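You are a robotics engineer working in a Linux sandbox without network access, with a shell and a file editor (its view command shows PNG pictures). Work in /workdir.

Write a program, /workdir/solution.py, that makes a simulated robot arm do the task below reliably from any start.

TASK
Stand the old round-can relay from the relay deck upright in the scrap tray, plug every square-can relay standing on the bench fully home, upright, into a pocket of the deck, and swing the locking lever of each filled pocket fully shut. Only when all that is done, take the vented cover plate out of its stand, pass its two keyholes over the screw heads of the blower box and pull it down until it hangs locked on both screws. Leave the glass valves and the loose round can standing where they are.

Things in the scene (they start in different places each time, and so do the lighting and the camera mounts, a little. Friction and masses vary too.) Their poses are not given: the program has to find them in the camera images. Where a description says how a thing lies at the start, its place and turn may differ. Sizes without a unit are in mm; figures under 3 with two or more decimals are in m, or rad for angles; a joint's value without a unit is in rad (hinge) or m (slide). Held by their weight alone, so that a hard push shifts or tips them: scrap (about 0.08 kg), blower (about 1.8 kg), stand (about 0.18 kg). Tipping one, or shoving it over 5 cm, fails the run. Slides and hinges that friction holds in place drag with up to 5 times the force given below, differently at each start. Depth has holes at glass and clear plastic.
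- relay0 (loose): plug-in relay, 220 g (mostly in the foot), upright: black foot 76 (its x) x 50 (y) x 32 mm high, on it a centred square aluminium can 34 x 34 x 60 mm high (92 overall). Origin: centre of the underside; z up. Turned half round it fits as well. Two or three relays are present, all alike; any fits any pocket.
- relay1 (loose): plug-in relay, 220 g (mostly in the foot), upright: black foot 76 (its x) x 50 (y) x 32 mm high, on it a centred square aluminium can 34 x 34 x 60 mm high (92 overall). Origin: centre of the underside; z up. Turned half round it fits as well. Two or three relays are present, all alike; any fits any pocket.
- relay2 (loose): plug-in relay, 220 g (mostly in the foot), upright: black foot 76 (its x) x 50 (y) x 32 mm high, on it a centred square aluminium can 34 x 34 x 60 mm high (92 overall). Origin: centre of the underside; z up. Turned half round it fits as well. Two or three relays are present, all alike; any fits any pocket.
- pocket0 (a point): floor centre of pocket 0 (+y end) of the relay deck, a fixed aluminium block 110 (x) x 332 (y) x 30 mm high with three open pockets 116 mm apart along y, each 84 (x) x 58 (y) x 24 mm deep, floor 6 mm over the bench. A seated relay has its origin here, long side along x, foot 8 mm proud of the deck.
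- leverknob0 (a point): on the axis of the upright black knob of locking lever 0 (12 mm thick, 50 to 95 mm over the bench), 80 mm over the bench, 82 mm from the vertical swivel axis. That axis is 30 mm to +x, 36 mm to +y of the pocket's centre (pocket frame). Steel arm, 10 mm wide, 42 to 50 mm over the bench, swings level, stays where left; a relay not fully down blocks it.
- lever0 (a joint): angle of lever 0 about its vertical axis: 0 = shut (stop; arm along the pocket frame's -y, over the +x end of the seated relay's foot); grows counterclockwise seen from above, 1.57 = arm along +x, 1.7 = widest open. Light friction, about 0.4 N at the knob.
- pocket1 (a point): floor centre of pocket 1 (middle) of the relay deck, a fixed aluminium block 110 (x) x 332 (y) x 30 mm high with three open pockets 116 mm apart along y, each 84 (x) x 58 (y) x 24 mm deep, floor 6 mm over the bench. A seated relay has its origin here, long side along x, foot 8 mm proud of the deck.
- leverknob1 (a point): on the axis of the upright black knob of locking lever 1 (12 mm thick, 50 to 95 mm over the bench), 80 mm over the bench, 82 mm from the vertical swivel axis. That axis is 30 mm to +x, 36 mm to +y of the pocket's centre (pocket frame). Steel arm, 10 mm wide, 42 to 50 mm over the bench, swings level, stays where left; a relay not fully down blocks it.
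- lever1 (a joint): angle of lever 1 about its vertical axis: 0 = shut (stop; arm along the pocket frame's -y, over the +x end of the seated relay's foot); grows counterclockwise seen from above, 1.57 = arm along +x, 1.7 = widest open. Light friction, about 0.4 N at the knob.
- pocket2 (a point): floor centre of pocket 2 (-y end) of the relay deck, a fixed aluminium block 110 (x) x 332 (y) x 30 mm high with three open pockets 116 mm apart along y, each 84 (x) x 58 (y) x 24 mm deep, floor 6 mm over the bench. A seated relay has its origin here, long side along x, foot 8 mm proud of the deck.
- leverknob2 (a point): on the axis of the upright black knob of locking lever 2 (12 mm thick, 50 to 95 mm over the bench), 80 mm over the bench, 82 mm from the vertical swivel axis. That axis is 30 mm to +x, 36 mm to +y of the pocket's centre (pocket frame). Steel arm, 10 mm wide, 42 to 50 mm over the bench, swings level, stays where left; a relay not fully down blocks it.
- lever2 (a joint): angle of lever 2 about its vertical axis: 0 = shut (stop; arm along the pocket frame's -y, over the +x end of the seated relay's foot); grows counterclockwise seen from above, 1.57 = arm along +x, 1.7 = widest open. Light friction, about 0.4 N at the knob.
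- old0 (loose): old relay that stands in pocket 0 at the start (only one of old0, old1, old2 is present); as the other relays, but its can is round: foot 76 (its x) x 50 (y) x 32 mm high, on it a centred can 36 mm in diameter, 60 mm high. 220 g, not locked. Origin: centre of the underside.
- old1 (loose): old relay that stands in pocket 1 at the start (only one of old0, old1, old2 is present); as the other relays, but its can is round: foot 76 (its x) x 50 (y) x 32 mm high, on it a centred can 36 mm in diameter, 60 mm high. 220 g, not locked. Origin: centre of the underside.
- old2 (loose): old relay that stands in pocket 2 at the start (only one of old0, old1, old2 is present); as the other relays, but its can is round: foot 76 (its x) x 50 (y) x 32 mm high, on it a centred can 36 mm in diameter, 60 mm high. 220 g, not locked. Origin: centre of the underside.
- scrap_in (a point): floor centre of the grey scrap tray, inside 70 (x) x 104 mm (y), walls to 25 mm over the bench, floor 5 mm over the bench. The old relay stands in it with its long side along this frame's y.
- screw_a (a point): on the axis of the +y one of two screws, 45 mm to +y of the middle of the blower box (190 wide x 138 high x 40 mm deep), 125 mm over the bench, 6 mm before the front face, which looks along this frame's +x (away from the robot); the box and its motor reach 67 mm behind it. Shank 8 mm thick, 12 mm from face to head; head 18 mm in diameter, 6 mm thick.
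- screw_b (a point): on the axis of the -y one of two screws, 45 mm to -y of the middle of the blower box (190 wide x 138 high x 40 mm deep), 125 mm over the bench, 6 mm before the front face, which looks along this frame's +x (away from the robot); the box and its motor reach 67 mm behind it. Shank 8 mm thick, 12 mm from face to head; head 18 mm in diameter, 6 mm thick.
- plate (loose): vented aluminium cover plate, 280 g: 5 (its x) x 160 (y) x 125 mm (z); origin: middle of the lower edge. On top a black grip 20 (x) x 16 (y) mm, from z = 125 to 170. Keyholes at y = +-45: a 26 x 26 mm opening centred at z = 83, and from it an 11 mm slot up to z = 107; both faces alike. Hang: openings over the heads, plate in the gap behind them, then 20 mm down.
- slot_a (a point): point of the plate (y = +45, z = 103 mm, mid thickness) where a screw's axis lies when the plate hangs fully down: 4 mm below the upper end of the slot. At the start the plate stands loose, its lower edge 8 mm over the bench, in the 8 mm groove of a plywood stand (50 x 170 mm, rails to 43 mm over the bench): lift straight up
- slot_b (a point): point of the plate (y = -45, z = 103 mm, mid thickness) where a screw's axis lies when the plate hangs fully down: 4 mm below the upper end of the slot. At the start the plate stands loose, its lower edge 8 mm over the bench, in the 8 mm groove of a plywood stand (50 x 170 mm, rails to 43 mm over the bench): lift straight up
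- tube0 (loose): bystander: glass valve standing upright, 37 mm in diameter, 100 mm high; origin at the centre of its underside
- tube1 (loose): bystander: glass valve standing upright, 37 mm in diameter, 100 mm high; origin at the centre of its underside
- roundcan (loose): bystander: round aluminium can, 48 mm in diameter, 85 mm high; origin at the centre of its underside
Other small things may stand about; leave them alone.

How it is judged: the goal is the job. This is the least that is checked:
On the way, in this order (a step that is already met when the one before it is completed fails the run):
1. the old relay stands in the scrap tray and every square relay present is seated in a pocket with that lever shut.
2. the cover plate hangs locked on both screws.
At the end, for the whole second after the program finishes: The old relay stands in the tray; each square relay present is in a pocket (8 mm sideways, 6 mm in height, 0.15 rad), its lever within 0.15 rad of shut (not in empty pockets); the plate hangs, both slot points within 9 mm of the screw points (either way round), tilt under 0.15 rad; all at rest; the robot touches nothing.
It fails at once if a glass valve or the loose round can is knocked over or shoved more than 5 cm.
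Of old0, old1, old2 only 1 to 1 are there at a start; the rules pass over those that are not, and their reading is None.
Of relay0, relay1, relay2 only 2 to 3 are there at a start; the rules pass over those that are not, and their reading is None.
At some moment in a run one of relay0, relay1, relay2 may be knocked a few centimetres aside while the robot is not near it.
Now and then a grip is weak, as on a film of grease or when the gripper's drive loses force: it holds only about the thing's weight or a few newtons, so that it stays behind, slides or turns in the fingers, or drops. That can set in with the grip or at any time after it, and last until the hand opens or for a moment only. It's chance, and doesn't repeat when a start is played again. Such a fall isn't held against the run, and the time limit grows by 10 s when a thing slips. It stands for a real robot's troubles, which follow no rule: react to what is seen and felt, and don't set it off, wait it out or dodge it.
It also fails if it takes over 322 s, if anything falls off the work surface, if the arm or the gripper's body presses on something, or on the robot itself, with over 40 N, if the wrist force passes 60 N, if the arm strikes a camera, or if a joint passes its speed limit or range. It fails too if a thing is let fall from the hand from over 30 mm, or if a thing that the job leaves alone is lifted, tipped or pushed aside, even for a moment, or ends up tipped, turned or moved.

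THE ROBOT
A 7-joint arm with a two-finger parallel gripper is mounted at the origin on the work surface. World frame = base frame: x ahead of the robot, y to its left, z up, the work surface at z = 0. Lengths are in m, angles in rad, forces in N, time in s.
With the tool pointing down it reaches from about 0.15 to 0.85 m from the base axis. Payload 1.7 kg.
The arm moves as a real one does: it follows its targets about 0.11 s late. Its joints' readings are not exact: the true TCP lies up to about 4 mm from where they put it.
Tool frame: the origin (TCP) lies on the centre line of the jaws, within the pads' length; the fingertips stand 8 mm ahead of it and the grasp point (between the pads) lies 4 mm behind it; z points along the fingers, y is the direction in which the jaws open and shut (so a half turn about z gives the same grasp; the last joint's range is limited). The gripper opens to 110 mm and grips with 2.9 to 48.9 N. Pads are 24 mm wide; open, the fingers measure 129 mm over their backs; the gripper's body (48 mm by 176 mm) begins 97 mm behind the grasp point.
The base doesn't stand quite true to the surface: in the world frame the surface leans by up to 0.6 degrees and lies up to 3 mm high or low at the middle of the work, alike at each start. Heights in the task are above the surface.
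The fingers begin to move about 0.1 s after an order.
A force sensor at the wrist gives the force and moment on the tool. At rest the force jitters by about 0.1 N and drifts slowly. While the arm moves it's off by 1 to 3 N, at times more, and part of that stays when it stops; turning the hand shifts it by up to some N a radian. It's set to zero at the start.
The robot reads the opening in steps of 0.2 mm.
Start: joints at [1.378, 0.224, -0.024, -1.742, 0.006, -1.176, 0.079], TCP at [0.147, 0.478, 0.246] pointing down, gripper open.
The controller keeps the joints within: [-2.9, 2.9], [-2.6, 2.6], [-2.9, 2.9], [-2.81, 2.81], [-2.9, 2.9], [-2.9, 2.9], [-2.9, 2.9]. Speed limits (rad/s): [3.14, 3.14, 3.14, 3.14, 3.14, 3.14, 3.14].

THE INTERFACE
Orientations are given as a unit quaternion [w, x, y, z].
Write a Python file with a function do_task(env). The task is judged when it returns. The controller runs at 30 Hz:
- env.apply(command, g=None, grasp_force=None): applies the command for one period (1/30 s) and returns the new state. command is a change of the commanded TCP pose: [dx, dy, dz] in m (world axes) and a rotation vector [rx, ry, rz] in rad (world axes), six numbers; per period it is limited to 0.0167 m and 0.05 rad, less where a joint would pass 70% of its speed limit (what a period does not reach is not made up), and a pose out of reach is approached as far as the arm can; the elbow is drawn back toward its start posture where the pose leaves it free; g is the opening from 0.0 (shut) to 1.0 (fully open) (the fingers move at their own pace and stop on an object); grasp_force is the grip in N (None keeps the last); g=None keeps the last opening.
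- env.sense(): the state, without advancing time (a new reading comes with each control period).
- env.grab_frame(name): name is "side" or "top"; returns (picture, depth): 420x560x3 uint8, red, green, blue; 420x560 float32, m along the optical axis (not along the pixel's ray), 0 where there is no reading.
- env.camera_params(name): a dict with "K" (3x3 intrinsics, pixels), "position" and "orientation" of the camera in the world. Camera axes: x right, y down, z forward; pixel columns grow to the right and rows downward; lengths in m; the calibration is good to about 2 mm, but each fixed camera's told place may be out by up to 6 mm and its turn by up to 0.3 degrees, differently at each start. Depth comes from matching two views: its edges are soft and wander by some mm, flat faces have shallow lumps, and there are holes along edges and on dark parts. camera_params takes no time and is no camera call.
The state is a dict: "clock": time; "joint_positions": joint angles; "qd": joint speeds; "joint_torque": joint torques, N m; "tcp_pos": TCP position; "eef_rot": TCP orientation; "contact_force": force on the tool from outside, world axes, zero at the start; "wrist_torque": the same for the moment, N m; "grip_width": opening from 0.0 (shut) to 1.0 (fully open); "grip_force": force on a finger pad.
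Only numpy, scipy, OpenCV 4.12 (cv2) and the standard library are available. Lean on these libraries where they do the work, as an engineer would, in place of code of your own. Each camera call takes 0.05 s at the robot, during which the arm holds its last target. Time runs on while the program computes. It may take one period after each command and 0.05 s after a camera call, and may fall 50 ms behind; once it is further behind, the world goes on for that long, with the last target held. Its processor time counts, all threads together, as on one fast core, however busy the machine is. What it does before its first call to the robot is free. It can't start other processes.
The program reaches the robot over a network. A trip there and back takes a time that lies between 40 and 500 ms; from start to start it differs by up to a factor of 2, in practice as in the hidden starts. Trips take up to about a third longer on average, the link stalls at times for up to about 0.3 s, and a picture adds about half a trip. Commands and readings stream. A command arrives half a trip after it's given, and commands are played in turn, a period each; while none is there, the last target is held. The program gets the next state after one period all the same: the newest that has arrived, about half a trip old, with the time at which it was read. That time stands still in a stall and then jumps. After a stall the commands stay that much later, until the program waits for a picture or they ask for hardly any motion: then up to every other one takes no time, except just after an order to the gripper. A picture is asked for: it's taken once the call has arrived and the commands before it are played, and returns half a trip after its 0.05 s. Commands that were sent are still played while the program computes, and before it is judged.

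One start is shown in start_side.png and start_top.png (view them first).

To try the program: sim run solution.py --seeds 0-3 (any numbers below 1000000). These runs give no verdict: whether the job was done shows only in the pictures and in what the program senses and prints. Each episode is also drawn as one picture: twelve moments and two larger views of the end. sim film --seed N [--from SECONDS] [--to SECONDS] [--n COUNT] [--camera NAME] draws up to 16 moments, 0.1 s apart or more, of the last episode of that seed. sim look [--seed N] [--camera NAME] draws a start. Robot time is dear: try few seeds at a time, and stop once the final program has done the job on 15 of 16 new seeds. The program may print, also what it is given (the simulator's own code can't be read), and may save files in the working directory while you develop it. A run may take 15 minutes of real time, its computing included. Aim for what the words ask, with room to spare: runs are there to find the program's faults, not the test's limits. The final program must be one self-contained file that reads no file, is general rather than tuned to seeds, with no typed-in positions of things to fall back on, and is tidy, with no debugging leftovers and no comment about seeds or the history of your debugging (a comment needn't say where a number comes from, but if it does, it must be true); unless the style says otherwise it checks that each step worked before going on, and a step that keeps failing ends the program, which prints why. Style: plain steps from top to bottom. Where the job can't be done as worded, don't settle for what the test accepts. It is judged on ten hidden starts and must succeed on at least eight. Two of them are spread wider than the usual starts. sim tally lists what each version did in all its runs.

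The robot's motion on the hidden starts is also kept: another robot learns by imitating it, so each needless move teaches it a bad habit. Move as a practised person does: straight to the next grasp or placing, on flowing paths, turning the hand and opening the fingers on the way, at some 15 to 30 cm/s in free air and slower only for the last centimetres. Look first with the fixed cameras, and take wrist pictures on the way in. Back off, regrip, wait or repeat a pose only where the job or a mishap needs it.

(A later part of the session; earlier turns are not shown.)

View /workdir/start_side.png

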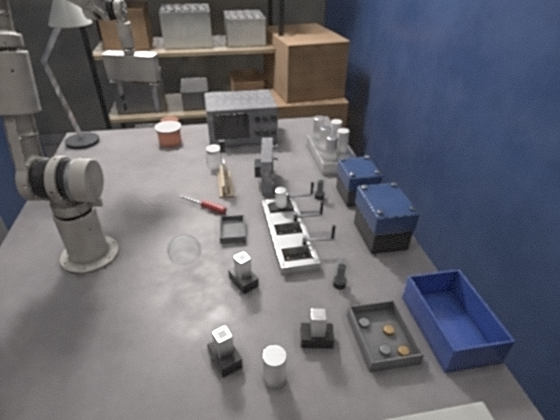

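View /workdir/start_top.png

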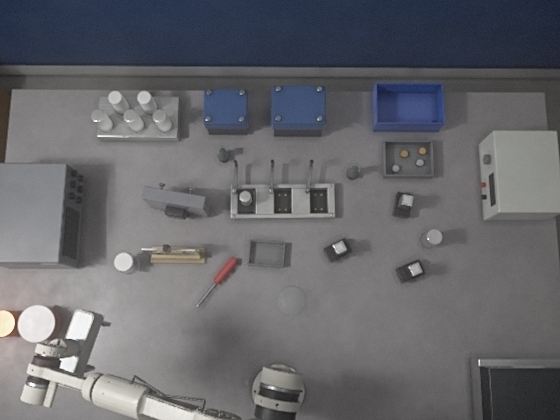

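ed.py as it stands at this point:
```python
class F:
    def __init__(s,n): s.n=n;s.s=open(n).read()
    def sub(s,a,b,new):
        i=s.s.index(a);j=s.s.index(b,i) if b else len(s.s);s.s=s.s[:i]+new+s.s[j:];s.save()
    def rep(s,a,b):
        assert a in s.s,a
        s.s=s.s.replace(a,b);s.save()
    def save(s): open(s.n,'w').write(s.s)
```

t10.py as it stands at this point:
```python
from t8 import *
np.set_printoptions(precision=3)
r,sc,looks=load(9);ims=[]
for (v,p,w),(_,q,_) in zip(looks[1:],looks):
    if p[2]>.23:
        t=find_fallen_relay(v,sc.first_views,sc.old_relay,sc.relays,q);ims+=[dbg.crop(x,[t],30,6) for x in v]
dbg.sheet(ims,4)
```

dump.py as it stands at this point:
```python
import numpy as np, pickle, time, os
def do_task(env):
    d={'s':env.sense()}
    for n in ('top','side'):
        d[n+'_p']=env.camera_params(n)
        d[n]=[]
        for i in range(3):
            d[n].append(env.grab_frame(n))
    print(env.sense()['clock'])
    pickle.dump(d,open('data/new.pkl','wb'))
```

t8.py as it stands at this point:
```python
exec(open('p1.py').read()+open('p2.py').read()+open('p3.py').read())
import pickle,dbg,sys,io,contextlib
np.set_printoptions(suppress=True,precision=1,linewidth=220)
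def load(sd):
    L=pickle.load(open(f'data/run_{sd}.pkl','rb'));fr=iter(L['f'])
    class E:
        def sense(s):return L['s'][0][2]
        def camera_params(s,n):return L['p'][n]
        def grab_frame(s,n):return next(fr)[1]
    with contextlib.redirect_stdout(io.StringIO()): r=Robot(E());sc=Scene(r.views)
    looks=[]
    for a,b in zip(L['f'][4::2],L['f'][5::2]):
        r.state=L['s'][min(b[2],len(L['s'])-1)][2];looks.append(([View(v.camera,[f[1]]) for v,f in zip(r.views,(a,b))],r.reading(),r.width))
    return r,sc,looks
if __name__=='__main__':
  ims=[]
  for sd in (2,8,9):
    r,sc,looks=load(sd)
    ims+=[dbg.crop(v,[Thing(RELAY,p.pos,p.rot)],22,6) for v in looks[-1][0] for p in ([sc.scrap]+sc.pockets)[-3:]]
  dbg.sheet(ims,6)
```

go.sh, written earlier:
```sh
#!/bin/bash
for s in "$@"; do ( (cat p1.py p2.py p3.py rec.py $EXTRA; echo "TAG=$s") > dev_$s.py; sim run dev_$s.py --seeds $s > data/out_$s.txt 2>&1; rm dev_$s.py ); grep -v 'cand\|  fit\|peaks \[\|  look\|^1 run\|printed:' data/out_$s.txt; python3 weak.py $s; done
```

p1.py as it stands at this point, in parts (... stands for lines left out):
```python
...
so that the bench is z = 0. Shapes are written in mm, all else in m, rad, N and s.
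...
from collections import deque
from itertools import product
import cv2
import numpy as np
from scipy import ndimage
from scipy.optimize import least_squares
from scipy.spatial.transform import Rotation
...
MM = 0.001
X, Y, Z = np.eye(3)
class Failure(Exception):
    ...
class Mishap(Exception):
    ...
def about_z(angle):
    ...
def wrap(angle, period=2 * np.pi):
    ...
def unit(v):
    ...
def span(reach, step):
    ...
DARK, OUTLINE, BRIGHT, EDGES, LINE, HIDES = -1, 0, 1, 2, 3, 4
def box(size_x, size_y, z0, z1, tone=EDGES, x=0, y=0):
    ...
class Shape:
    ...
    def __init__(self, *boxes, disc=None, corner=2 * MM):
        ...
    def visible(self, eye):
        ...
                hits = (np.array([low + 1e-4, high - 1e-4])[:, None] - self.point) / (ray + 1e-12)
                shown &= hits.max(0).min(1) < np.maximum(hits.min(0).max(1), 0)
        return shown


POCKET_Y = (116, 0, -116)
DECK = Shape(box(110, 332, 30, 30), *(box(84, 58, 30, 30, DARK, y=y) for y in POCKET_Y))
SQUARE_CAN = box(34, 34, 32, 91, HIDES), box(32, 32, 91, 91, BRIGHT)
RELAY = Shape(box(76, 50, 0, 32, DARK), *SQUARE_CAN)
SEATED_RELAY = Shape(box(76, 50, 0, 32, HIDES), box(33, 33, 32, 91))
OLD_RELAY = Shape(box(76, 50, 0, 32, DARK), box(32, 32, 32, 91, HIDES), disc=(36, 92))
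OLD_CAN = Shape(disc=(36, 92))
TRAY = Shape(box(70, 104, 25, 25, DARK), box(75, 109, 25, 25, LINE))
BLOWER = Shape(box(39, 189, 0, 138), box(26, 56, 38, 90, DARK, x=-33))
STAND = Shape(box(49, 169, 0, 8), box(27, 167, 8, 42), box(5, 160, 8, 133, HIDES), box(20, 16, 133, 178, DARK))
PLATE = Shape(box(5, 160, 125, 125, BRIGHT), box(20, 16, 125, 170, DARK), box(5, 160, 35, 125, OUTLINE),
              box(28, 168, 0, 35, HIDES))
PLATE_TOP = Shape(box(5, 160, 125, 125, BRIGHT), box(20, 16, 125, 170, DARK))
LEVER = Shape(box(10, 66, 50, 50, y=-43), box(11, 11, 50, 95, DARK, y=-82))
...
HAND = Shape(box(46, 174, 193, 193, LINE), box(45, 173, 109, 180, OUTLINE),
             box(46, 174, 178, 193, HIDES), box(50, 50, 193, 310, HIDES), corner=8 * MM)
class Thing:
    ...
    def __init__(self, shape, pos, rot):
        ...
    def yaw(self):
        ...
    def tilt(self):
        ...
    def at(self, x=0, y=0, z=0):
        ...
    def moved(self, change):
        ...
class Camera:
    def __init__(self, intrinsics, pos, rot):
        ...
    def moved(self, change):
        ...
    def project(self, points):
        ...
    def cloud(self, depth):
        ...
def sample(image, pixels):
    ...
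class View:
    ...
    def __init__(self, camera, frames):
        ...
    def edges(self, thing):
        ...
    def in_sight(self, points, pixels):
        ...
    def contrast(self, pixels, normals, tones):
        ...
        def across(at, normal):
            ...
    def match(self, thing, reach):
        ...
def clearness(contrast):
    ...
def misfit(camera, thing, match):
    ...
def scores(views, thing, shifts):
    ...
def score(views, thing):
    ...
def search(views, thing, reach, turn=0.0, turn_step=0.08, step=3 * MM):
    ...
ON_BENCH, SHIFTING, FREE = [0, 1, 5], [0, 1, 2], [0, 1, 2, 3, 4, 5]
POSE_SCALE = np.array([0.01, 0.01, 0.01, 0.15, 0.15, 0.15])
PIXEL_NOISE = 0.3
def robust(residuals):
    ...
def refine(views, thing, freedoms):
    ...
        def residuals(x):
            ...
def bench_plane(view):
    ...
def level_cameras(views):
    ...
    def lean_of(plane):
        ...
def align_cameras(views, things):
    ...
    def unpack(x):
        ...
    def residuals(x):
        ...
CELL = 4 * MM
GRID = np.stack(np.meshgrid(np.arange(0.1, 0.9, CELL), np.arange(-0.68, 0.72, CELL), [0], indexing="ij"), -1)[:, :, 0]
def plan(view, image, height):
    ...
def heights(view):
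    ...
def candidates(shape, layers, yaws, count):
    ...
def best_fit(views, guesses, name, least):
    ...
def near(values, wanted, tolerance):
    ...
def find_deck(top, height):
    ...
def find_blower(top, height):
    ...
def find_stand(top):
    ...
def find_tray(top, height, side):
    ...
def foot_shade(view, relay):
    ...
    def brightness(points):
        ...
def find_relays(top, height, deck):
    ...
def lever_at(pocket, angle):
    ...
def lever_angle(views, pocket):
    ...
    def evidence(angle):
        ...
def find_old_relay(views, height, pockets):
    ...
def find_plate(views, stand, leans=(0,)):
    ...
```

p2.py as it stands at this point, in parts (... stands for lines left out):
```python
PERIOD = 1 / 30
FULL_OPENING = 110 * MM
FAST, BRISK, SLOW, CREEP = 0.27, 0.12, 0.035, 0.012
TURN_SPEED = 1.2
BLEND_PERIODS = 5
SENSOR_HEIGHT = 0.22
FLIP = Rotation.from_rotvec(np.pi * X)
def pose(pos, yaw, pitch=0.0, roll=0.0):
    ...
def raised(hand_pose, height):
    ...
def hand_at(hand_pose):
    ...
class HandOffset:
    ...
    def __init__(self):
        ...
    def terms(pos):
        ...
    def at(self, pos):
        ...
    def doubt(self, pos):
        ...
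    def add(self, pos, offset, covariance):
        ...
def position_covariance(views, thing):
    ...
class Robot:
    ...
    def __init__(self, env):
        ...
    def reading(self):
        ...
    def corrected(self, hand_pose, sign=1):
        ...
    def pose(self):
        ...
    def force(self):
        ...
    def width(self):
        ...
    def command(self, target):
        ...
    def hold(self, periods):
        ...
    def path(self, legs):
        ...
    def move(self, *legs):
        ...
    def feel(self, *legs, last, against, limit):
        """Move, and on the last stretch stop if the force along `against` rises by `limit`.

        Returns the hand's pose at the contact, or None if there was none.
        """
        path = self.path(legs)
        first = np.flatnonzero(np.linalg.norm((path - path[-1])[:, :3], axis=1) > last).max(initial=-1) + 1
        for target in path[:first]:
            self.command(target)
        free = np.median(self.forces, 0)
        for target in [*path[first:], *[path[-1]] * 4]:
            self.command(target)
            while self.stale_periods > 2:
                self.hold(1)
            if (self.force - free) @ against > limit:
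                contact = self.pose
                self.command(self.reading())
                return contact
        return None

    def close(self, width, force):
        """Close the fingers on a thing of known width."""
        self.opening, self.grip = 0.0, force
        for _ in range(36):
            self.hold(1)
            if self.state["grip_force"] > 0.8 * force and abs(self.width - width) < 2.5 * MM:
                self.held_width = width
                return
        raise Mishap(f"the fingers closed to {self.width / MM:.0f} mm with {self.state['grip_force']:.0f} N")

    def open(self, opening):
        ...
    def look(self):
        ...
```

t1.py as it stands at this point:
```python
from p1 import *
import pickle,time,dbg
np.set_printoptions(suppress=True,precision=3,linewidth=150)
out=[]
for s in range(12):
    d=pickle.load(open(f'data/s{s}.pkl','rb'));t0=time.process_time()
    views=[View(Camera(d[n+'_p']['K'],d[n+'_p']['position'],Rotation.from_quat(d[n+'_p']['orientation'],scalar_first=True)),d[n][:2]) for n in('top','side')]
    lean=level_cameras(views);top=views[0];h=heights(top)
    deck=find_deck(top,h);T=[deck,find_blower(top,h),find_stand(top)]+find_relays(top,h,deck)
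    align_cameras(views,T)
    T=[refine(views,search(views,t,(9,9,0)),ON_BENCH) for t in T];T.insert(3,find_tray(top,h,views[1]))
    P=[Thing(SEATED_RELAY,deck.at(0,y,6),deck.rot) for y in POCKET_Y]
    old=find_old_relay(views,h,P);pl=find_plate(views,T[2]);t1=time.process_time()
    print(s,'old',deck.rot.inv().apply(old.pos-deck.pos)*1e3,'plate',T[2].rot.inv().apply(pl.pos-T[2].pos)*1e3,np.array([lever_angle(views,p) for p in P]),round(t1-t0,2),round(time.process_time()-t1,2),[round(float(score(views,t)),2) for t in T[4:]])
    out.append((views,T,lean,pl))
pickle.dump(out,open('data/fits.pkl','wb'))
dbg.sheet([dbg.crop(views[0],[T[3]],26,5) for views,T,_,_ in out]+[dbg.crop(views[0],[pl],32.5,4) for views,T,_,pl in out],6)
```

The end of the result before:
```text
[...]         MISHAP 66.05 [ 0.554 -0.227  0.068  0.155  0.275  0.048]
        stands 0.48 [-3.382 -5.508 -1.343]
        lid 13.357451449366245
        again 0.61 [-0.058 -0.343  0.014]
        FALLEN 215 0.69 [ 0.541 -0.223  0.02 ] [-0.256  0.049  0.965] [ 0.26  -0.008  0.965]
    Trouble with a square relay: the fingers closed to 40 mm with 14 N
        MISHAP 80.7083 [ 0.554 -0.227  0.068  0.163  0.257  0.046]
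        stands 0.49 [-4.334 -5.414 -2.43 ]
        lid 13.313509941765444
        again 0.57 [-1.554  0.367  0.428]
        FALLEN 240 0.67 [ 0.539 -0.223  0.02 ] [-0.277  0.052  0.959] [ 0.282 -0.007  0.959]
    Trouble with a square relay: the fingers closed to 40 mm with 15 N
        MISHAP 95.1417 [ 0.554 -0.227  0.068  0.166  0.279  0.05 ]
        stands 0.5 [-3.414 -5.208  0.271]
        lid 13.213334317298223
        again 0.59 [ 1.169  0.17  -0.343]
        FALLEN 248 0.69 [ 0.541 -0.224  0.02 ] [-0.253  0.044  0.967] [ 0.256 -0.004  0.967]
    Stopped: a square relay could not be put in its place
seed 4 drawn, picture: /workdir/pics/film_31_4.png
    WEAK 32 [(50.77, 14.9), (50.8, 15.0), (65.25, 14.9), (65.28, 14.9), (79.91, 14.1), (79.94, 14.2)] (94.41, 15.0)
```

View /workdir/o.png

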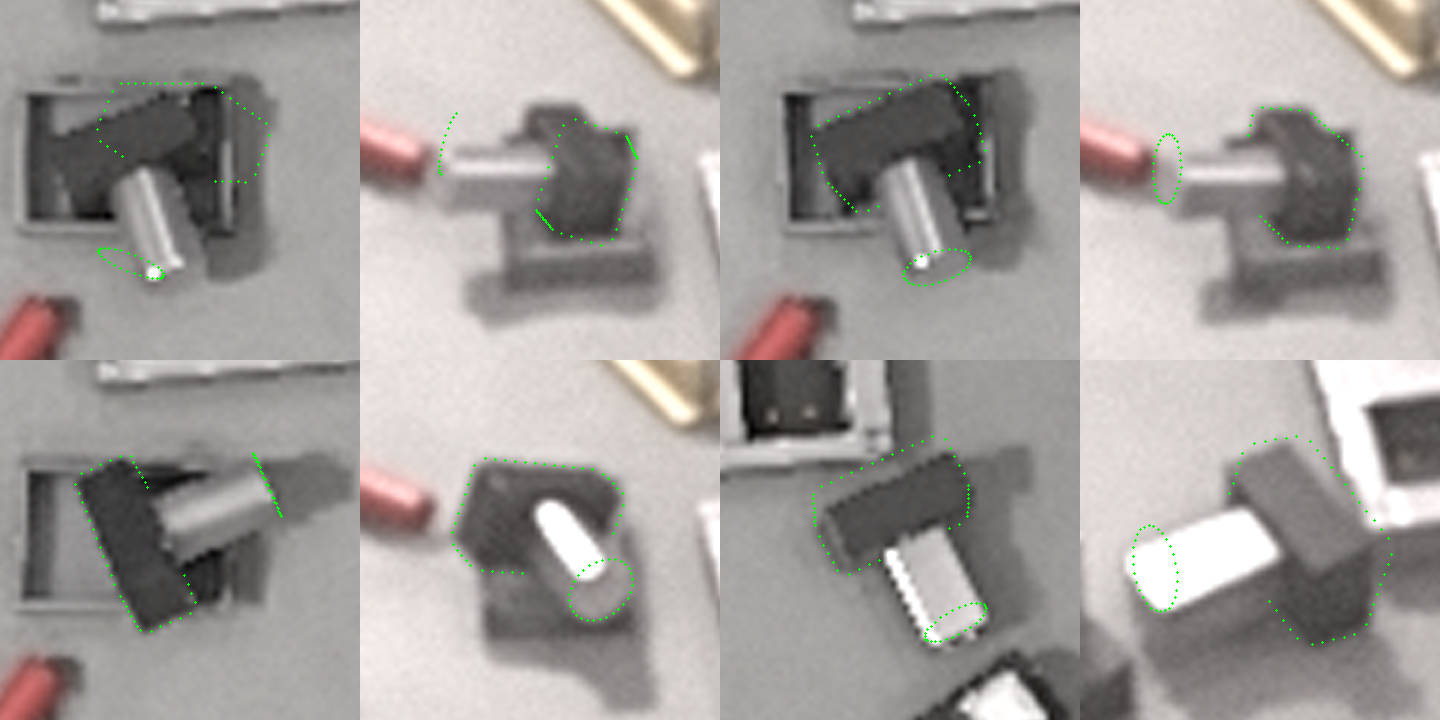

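```bash
cd /workdir; export OMP_NUM_THREADS=1; python3 - <<'E'
from ed import F
f=F('p1.py')
f.rep("SQUARE_CAN = box(34, 34, 32, 91, HIDES), box(32, 32, 91, 91, BRIGHT)\nRELAY = Shape(box(76, 50, 0, 32, DARK), *SQUARE_CAN)","RELAY = Shape(box(76, 50, 0, 32, DARK), box(34, 34, 32, 91, HIDES), box(32, 32, 91, 91, BRIGHT))")
f.rep("TRAY = Shape","WHOLE = {RELAY: Shape(box(76, 50, 0, 32, DARK), box(33, 33, 32, 91)),\n         OLD_RELAY: Shape(box(76, 50, 0, 32, DARK), box(29, 29, 32, 91, OUTLINE))}\nTRAY = Shape")
f.sub("    guesses = [Thing(relay.shape, turns","    print('    FALLEN",'''    guesses = [Thing(WHOLE[relay.shape], turns[i].apply(origins[i, 0]), turns[i])
               for i in np.argsort(-weight.sum((1, 2)))[:120]]

    def merit(fit):
        beyond = np.maximum(np.abs(fit.local(points) - middle) - half, 0)
        return score(views, fit) + 0.5 * np.mean(np.linalg.norm(beyond, axis=1) < 6 * MM)

    fits = sorted((search(views, guess, (8, 8, 8), step=4 * MM) for guess in guesses), key=merit)
    best = max((refine(views, refine(views, fit, FREE), FREE) for fit in fits[-12:]), key=merit)
''')
f.rep('''how the relay lies")
    return best''','''how the relay lies")
    return Thing(relay.shape, best.pos, best.rot)''')
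f.rep("< 2.5 * MM and abs(wrap(seen.yaw - relay.yaw, np.pi)) < 0.06","< 3.5 * MM and abs(wrap(seen.yaw - relay.yaw, np.pi)) < 0.12")
f=F('p2.py')
f.rep('''            self.hold(1)
            if self.state["grip_force"] > 0.8 * force and abs(self.width - width) < 2.5 * MM:''','''            before = self.width
            self.hold(1)
            stopped = self.state["grip_force"] > 0.8 * force and before - self.width < 0.5 * MM
            if stopped and -2.5 * MM < self.width - width < 8 * MM:''')
E
python3 t10.py;  EXTRA=aim.py ./go.sh 4
```

View /workdir/o.png

```text
    FALLEN 242 0.65 [0.456 0.111 0.035] [0.153 0.952 0.265] [-0.913 -0.311  0.265]
    FALLEN 222 0.65 [0.463 0.106 0.037] [0.246 0.952 0.181] [-0.944 -0.275  0.181]
    FALLEN 219 0.7 [0.42  0.12  0.041] [-0.41   0.911  0.032] [ 0.397 -0.917  0.032]
    FALLEN 233 0.71 [ 0.519 -0.2    0.027] [-0.01   1.     0.029] [-0.914 -0.404  0.029]
seed 4: ran (77.03 s, 1.93 s of it while the program computed)
  peaks (forces smoothed over 0.04 s; joint_speed as a share of its limit): {'wrist_N': 15.77, 'joint_speed': 0.46}
    Trouble with the old relay: it slipped out of the fingers
        MISHAP 7.6167 [ 0.576  0.     0.118  1.472 -0.001  0.001]
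        again 0.49 [-2.278 -2.411  0.   ]
        contact [0.18  0.146 0.397] 15.2667
        follow 0.6 [-0.578  0.9    0.   ] 0.028
        contact [ 0.493  0.199 23.482] 21.975
        catch [-0.648 -1.09 ] [-0.113  3.294 14.314  0.47   0.418 -0.035]
        contact [ 0.177 -0.044  1.224] 24.275
        follow 0.45 [ 1.87  -1.065  0.   ] -0.087
        KNOCKED [(0.45, array([ 2., -1.,  0.])), (0.45, array([ 2., -1.,  0.])), (0.34, array([ 14., -21.,   0.]))]
    Trouble with a square relay: it slipped out of the fingers
        MISHAP 29.6917 [ 0.38  -0.323  0.112 -1.305  0.    -0.   ]
        again 0.54 [1.321 0.472 0.   ]
        follow 0.45 [ 1.505 -1.32   0.   ] -0.042
        KNOCKED [(0.45, array([ 2., -1.,  0.])), (0.44, array([ 2., -1.,  0.])), (0.36, array([ 14., -24.,   0.]))]
        contact [ 0.024 -0.137 -0.538] 37.9833
        follow 0.6 [-0.568  0.018  0.   ] -0.034
        contact [ 0.01   0.044 -0.166] 45.8417
        lever 1.52 [ 0.614 -0.414  0.557] 49.9083
        lever 1.32 [ 0.159 -0.252  0.537] 52.575
        lever 1.44 [-0.29   0.289  0.491] 55.475
        stands 0.75 [ 1.182 -9.056 -3.599]
        stands 0.7 [ 1.167  0.228 -0.806]
        stands 0.76 [1.25  0.088 0.938]
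        stands 0.71 [0.124 0.732 0.574]
    Trouble with the plate: it slipped out of the fingers
        hung 0.32 [ -8.084  -2.    -11.931] [-0.025 -0.596  0.   ]
        plate again 0.56 0.0 [0.002 0.004 0.008]
        in 25.554143790623208 68.0417
    Trouble with the plate: it met the screw heads
        slid 9.566270162439327
        in 5 72.6417
        down [  0.398  -0.572 -20.069] 74.175
        hung 0.62 [-3.234  2.     3.961] [-0.011  1.114  0.   ]
    Done: the old relay is in the tray, 3 relays are locked and the plate hangs.
seed 4 drawn, picture: /workdir/pics/film_32_4.png
    WEAK 32 [(7.05, 13.5), (7.08, 13.2), (7.12, 13.1), (7.15, 13.1), (7.18, 13.1), (7.22, 13.1)] (29.62, 12.7)
```

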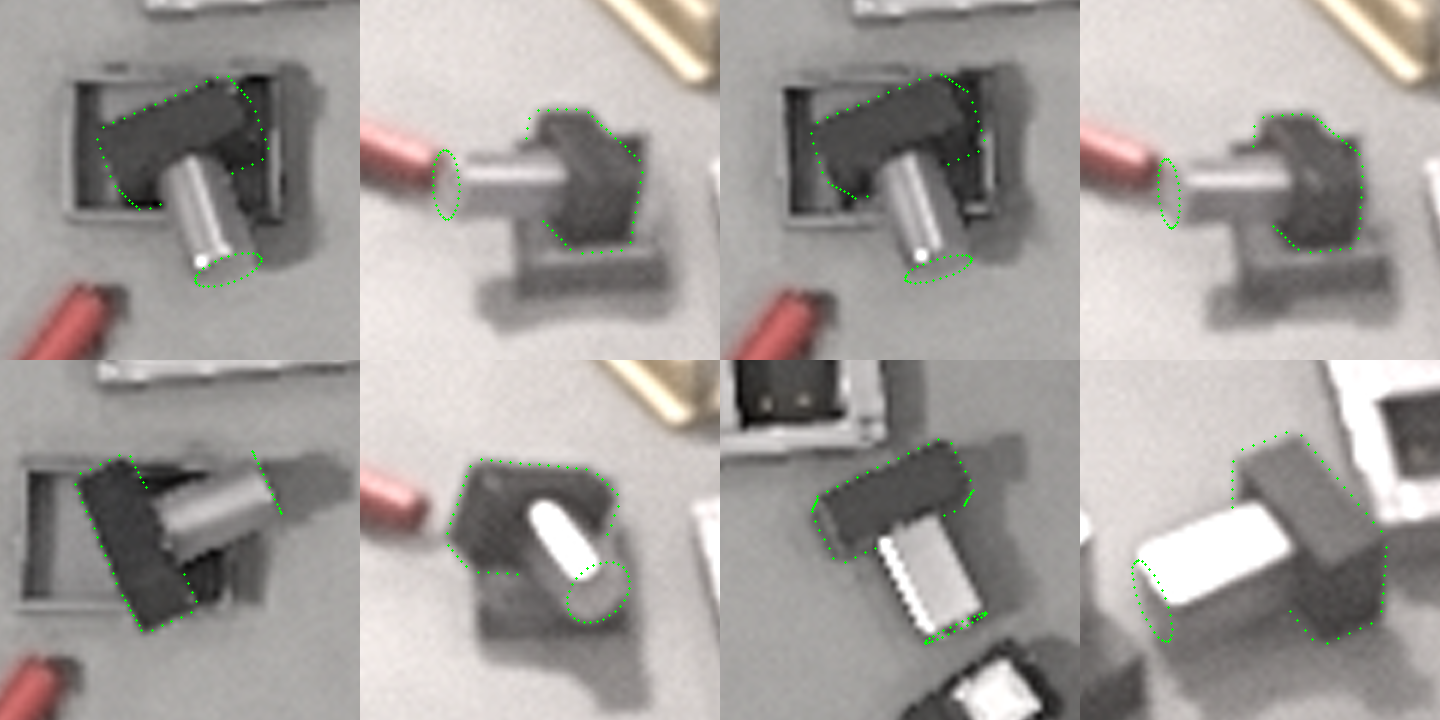

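```bash
cd /workdir; export OMP_NUM_THREADS=1; sed -i 's/range(3)/range(2)/' dump.py; for s in $(seq 12 47); do sim run dump.py --seeds $s >/dev/null; mv data/new.pkl data/s$s.pkl; done
cat > t11.py <<'E'
from t8 import *
np.set_printoptions(precision=2)
ims=[]
for s in range(0,48):
    d=pickle.load(open(f'data/s{s}.pkl','rb'));it={n:iter(d[n]) for n in('top','side')}
    class E:
        def sense(s):return d['s']
        def camera_params(s,n):return d[n+'_p']
        def grab_frame(s,n):return next(it[n])
    o=io.StringIO()
    try:
        with contextlib.redirect_stdout(o): r=Robot(E());sc=Scene(r.views)
    except Failure as e: print(s,e,o.getvalue());continue
    L=o.getvalue().splitlines();v=r.views
    dis=lambda t:t.local(refine(v[:1],t,ON_BENCH).pos)[:2]/MM
    print(s,[l.split(']')[-1].strip() for l in L if 'cand' in l][:5],*[l[l.index('['):] for l in L if 'blower' in l or 'peaks' in l],np.array(sc.lever_angles),sc.stand.local(sc.plate.pos)[:2]/MM,dis(sc.blower),np.array([score(v[1:],t) for t in [sc.deck,sc.blower]+sc.relays]))
    if s>=12: ims.append(dbg.crop(v[0],[sc.deck,sc.blower,sc.plate,Thing(TRAY,sc.scrap.at(z=-5),sc.scrap.rot*about_z(np.pi/2)),sc.old_relay]+sc.relays+[lever_at(*a) for a in zip(sc.pockets,sc.lever_angles)],190,2,v[0].camera.project(np.array([.52,0,0])))[220:530])
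ims=[cv2.resize(i,None,fx=.66,fy=.66,interpolation=cv2.INTER_AREA) for i in ims]
cv2.imwrite('o.png',np.vstack([np.hstack(ims[i:i+4]) for i in range(0,len(ims)-3,4)]))
E
python3 t11.py
```

View /workdir/o.png

```text
0 ['0.74 0.44', '0.78 0.45', '0.32 0.92', '0.36 0.86', '0.22 0.86'] [0.62, 0.42, 0.47] [0.51, 0.25, 0.25] [1.44 1.24] [-0.18  3.24] [-0.06  0.08] [0.78 0.67 0.81 0.76]
1 ['0.77 0.55', '0.73 0.53', '0.67 0.61', '0.26 0.59', '0.34 0.89'] [0.6, 0.48, 0.44] [0.53, 0.22, 0.21] [1.2  1.44 1.4 ] [ 0.82 -4.11] [-0.1   0.08] [0.65 0.69 0.7  0.76 0.76]
2 ['0.72 0.47', '0.77 0.49', '0.39 0.44', '0.31 0.92', '0.38 0.8'] [0.61, 0.44, 0.44] [0.45, 0.21, 0.18] [1.12 1.4 ] [ 0.55 -5.27] [0.04 0.09] [0.63 0.65 0.77 0.73]
3 ['0.78 0.43', '0.79 0.45', '0.3 0.74', '0.32 0.84', '0.27 0.83'] [0.57, 0.44, 0.42] [0.43, 0.21, 0.18] [1.32 1.32] [2.27 1.77] [0.3  0.13] [0.83 0.68 0.79 0.81]
4 ['0.77 0.51', '0.8 0.48', '0.77 0.47', '0.35 0.86', '0.4 0.49'] [0.57, 0.42, 0.43] [0.53, 0.28, 0.19] [1.52 1.32 1.44] [0.56 0.52] [-0.04  0.11] [0.67 0.54 0.76 0.63 0.7 ]
5 ['0.76 0.46', '0.72 0.44', '0.36 0.48', '0.3 0.92', '0.42 0.84'] [0.48, 0.43, 0.41] [0.42, 0.22, 0.19] [1.2 1.4] [-0.99  3.62] [ 0.15 -1.06] [0.8  0.61 0.79 0.65]
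6 ['0.78 0.6', '0.76 0.6', '0.27 0.76', '0.32 0.92', '0.67 0.58'] [0.53, 0.38, 0.4] [0.45, 0.27, 0.23] [1.44 1.32 1.16] [1.58 0.93] [ 0.04 -0.2 ] [0.5  0.5  0.68 0.66 0.6 ]
7 ['0.72 0.44', '0.75 0.48', '0.71 0.48', '0.32 0.87', '0.31 0.6'] [0.6, 0.42, 0.44] [0.4, 0.21, 0.21] [1.36 1.52 1.16] [2.13 1.94] [-0.02  0.24] [0.72 0.6  0.74 0.78 0.77]
8 ['0.8 0.42', '0.81 0.45', '0.27 0.71', '0.36 0.83', '0.24 0.95'] [0.53, 0.43, 0.41] [0.44, 0.23, 0.21] [1.32 1.36] [1.55 2.88] [0.43 0.78] [0.68 0.59 0.79 0.72]
9 ['0.79 0.51', '0.72 0.52', '0.34 0.87', '0.8 0.46', '0.4 0.81'] [0.58, 0.48, 0.43] [0.44, 0.21, 0.2] [1.4  1.36 1.24] [ 0.05 -2.72] [ 0.04 -0.22] [0.77 0.63 0.78 0.75 0.71]
10 ['0.76 0.51', '0.75 0.54', '0.76 0.53', '0.35 0.88', '0.26 0.83'] [0.59, 0.42, 0.41] [0.46, 0.24, 0.19] [1.36 1.24 1.36] [0.22 6.08] [0.04 0.06] [0.64 0.59 0.7  0.71 0.66]
11 ['0.75 0.38', '0.78 0.42', '0.23 0.71', '0.36 0.84', '0.25 1.02'] [0.54, 0.43, 0.44] [0.32, 0.25, 0.2] [1.36 1.44] [ 0.03 -2.88] [ 0.11 -0.08] [0.59 0.61 0.72 0.79]
12 ['0.78 0.56', '0.67 0.52', '0.76 0.41', '0.27 0.57', '0.37 0.8'] [0.51, 0.43, 0.46] [0.39, 0.26, 0.21] [1.36 1.36 1.52] [1.73 6.61] [0.24 2.11] [0.72 0.51 0.76 0.73 0.76]
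13 ['0.77 0.5', '0.77 0.48', '0.67 0.53', '0.31 0.84', '0.36 0.55'] [0.54, 0.39, 0.4] [0.55, 0.24, 0.18] [1.52 1.52 1.48] [4.82 1.55] [ 0.4  -0.13] [0.81 0.62 0.74 0.77 0.77]
14 ['0.69 0.5', '0.69 0.46', '0.73 0.48', '0.31 0.6', '0.34 0.81'] [0.47, 0.42, 0.43] [0.43, 0.24, 0.22] [1.44 1.28 1.36] [4.4  2.62] [ 0.36 -0.45] [0.65 0.55 0.66 0.68 0.69]
15 found 1 square relays on the bench    fit relay deck [0.89]
   fit blower box [0.42, 0.46, 0.46]
   fit plate's stand [0.54]
   cand [ 0.49 -0.31  0.  ] 0.68 0.68
   cand [ 0.54 -0.44  0.  ] 0.63 0.74
   cand [ 0.45 -0.51  0.  ] 0.41 1.18
   cand [ 0.43 -0.06  0.  ] 0.74 0.62
   cand [0.57 0.25 0.  ] 0.28 0.63
   cand [0.47 0.36 0.  ] 0.35 0.73

16 ['0.79 0.47', '0.73 0.48', '0.3 0.49', '0.44 0.88', '0.22 0.95'] [0.51, 0.44, 0.44] [0.37, 0.29, 0.23] [1.56 1.44] [-2.67 -1.13] [ 0.07 -0.83] [0.57 0.52 0.72 0.74]
17 ['0.74 0.5', '0.75 0.49', '0.25 0.93', '0.77 0.5', '0.44 0.82'] [0.63, 0.45, 0.4] [0.52, 0.2, 0.18] [1.4  1.36 1.44] [ 0.39 -1.92] [-0.16 -0.01] [0.79 0.68 0.78 0.8  0.79]
18 ['0.77 0.5', '0.37 0.84', '0.7 0.57', '0.29 0.73', '0.32 0.65'] [0.54, 0.43, 0.42] [0.49, 0.25, 0.22] [1.44 1.28] [ 0.65 -1.23] [-0.03  0.15] [0.63 0.55 0.73 0.74]
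19 found 1 square relays on the bench    fit relay deck [0.87]
   fit blower box [0.51, 0.42, 0.45]
   fit plate's stand [0.63]
   cand [ 0.4  -0.41  0.  ] 0.77 0.73
   cand [ 0.53 -0.36  0.  ] 0.76 0.6
   cand [0.43 0.46 0.  ] 0.25 0.66
   cand [ 0.52 -0.48  0.  ] 0.46 1.1
   cand [0.28 0.53 0.  ] 0.2 0.96
   cand [ 0.1 -0.6  0. ] 0.36 0.61

20 ['0.74 0.55', '0.33 0.9', '0.72 0.64', '0.24 0.46', '0.22 0.97'] [0.51, 0.4, 0.4] [0.47, 0.19, 0.19] [1.28 1.32] [ 0.57 -4.42] [ 0.07 -0.29] [0.65 0.51 0.77 0.76]
21 ['0.77 0.47', '0.75 0.44', '0.32 0.86', '0.18 0.75', '0.26 0.76'] [0.52, 0.4, 0.43] [0.5, 0.21, 0.2] [1.16 1.4 ] [0.63 4.67] [ 0.05 -0.04] [0.69 0.66 0.79 0.79]
22 ['0.73 0.5', '0.72 0.49', '0.32 0.89', '0.24 0.7', '0.43 0.7'] [0.65, 0.43, 0.43] [0.48, 0.22, 0.18] [1.28 1.44] [ 0.39 -3.87] [ 0.05 -0.23] [0.79 0.61 0.75 0.72]
23 ['0.79 0.51', '0.76 0.46', '0.36 0.81', '0.28 0.5', '0.42 1.17'] [0.49, 0.44, 0.31] [0.44, 0.22, 0.19] [1.36 1.28] [1.59 6.83] [-0.05 -0.06] [0.75 0.64 0.77 0.79]
24 ['0.77 0.5', '0.37 0.48', '0.73 0.44', '0.31 0.9', '0.35 0.87'] [0.59, 0.41, 0.4] [0.53, 0.2, 0.19] [1.28 1.44] [ 1.23 -3.6 ] [0.14 0.59] [0.64 0.6  0.73 0.71]
25 ['0.74 0.54', '0.68 0.56', '0.79 0.58', '0.24 0.49', '0.36 1.07'] [0.53, 0.42, 0.43] [0.5, 0.2, 0.18] [1.52 1.32 1.4 ] [ 6.51 -4.12] [0.08 0.11] [0.74 0.63 0.72 0.77 0.74]
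26 ['0.79 0.54', '0.76 0.55', '0.68 0.51', '0.3 0.84', '0.24 0.95'] [0.61, 0.41, 0.42] [0.44, 0.24, 0.23] [1.48 1.32 1.4 ] [-0.13 -1.36] [-0.05  0.31] [0.71 0.5  0.75 0.76 0.75]
27 ['0.76 0.6', '0.72 0.5', '0.29 0.95', '0.28 0.41', '0.21 1.03'] [0.55, 0.44, 0.41] [0.4, 0.19, 0.19] [1.2  1.16] [1.26 0.93] [ 0.15 -0.39] [0.72 0.65 0.78 0.79]
28 ['0.75 0.44', '0.8 0.58', '0.26 0.49', '0.76 0.5', '0.4 0.98'] [0.54, 0.45, 0.45] [0.52, 0.23, 0.2] [1.44 1.52 1.4 ] [3.54 8.91] [ 0.25 -0.22] [0.73 0.6  0.74 0.73 0.77]
29 ['0.75 0.41', '0.72 0.39', '0.34 0.86', '0.26 0.55', '0.32 0.78'] [0.58, 0.43, 0.43] [0.47, 0.26, 0.22] [1.16 1.48] [ 1.63 -1.13] [0.43 0.28] [0.82 0.54 0.65 0.75]
30 ['0.83 0.43', '0.4 0.79', '0.72 0.5', '0.76 0.48', '0.26 0.59'] [0.55, 0.42, 0.42] [0.53, 0.22, 0.21] [1.48 1.52 1.32] [-0.94 -2.95] [0.34 0.6 ] [0.67 0.57 0.78 0.75 0.76]
31 ['0.78 0.44', '0.77 0.48', '0.36 0.85', '0.21 0.85', '0.2 1.06'] [0.61, 0.44, 0.42] [0.52, 0.21, 0.2] [1.52 1.48] [0.62 6.53] [ 0.03 -0.21] [0.72 0.64 0.74 0.71]
32 ['0.75 0.4', '0.47 0.7', '0.77 0.45', '0.38 0.47', '0.27 0.93'] [0.53, 0.44, 0.4] [0.49, 0.24, 0.22] [1.16 1.2 ] [4.51 2.33] [0.15 0.76] [0.82 0.61 0.77 0.76]
33 ['0.76 0.53', '0.69 0.5', '0.73 0.63', '0.35 0.93', '0.26 0.64'] [0.65, 0.45, 0.49] [0.47, 0.22, 0.22] [1.2  1.16 1.28] [1.13 5.81] [-0.07  0.1 ] [0.7  0.59 0.72 0.73 0.76]
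34 ['0.63 0.55', '0.77 0.56', '0.37 0.97', '0.25 0.98', '0.24 0.67'] [0.45, 0.38, 0.43] [0.53, 0.22, 0.2] [1.36 1.52] [1.18 2.75] [0.45 0.68] [0.69 0.54 0.71 0.77]
35 ['0.77 0.55', '0.65 0.56', '0.75 0.61', '0.28 0.95', '0.21 0.84'] [0.6, 0.42, 0.44] [0.44, 0.28, 0.23] [1.36 1.44 1.52] [-0.17  0.18] [0.12 0.17] [0.77 0.64 0.78 0.77 0.74]
36 ['0.72 0.54', '0.74 0.58', '0.35 0.9', '0.21 0.72', '0.2 0.95'] [0.59, 0.38, 0.42] [0.41, 0.24, 0.23] [1.28 1.32] [0.95 0.53] [ 0.04 -0.19] [0.75 0.59 0.78 0.76]
37 ['0.73 0.47', '0.71 0.49', '0.33 0.81', '0.3 0.53', '0.4 0.73'] [0.62, 0.42, 0.43] [0.48, 0.19, 0.15] [1.44 1.16] [-0.39 -1.61] [-0.18  0.35] [0.83 0.65 0.74 0.75]
38 ['0.78 0.6', '0.76 0.53', '0.39 0.98', '0.75 0.56', '0.24 0.76'] [0.64, 0.46, 0.46] [0.39, 0.19, 0.19] [1.2  1.24 1.2 ] [0.18 5.66] [0.11 0.28] [0.69 0.57 0.78 0.79 0.79]
39 found 1 square relays on the bench    fit relay deck [0.9]
   fit blower box [0.57, 0.45, 0.45]
   fit plate's stand [0.51]
   cand [ 0.35 -0.43  0.  ] 0.79 0.57
   cand [ 0.57 -0.42  0.  ] 0.63 0.96
   cand [0.59 0.28 0.  ] 0.26 0.61
   cand [ 0.52 -0.51  0.  ] 0.41 1.21
   cand [0.43 0.42 0.  ] 0.3 0.63
   cand [0.32 0.47 0.  ] 0.16 0.97

40 ['0.75 0.5', '0.74 0.53', '0.74 0.51', '0.27 0.85', '0.33 0.92'] [0.58, 0.41, 0.39] [0.47, 0.21, 0.2] [1.24 1.16 1.36] [-3.24 -0.4 ] [ 0.08 -0.17] [0.8  0.66 0.79 0.68 0.8 ]
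41 ['0.77 0.45', '0.75 0.58', '0.2 0.53', '0.33 0.86', '0.26 1.03'] [0.48, 0.39, 0.36] [0.41, 0.23, 0.22] [1.32 1.44] [ 1.62 -0.87] [-0.02  0.36] [0.67 0.62 0.75 0.73]
42 ['0.76 0.58', '0.65 0.57', '0.3 0.85', '0.67 0.49', '0.2 0.57'] [0.47, 0.42, 0.41] [0.3, 0.21, 0.19] [1.24 1.48 1.44] [ 1.36 -3.97] [0.16 0.85] [0.69 0.68 0.77 0.79 0.76]
43 ['0.75 0.5', '0.75 0.52', '0.65 0.54', '0.24 0.64', '0.32 0.91'] [0.64, 0.43, 0.35] [0.5, 0.25, 0.2] [1.52 1.44 1.48] [-0.98  0.12] [-0.06  0.3 ] [0.76 0.69 0.81 0.79 0.76]
44 ['0.74 0.44', '0.78 0.42', '0.75 0.41', '0.32 0.6', '0.32 0.72'] [0.57, 0.43, 0.37] [0.43, 0.21, 0.18] [1.4  1.24 1.44] [ 1.1  -3.04] [0.25 0.18] [0.8  0.64 0.71 0.75 0.73]
45 ['0.77 0.54', '0.74 0.54', '0.71 0.48', '0.33 0.89', '0.22 0.55'] [0.52, 0.43, 0.44] [0.36, 0.26, 0.25] [1.44 1.48 1.28] [2.76 5.  ] [-0.27  0.59] [0.66 0.57 0.73 0.74 0.78]
46 ['0.68 0.55', '0.7 0.61', '0.35 0.77', '0.28 0.97', '0.23 0.97'] [0.53, 0.43, 0.43] [0.36, 0.19, 0.18] [1.24 1.36] [0.15 1.18] [ 0.16 -0.19] [0.65 0.58 0.68 0.64]
47 ['0.78 0.43', '0.67 0.5', '0.78 0.44', '0.27 0.66', '0.24 0.88'] [0.57, 0.46, 0.43] [0.4, 0.21, 0.17] [1.32 1.2  1.52] [3.23 0.95] [0.56 1.08] [0.76 0.72 0.78 0.78 0.79]
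```

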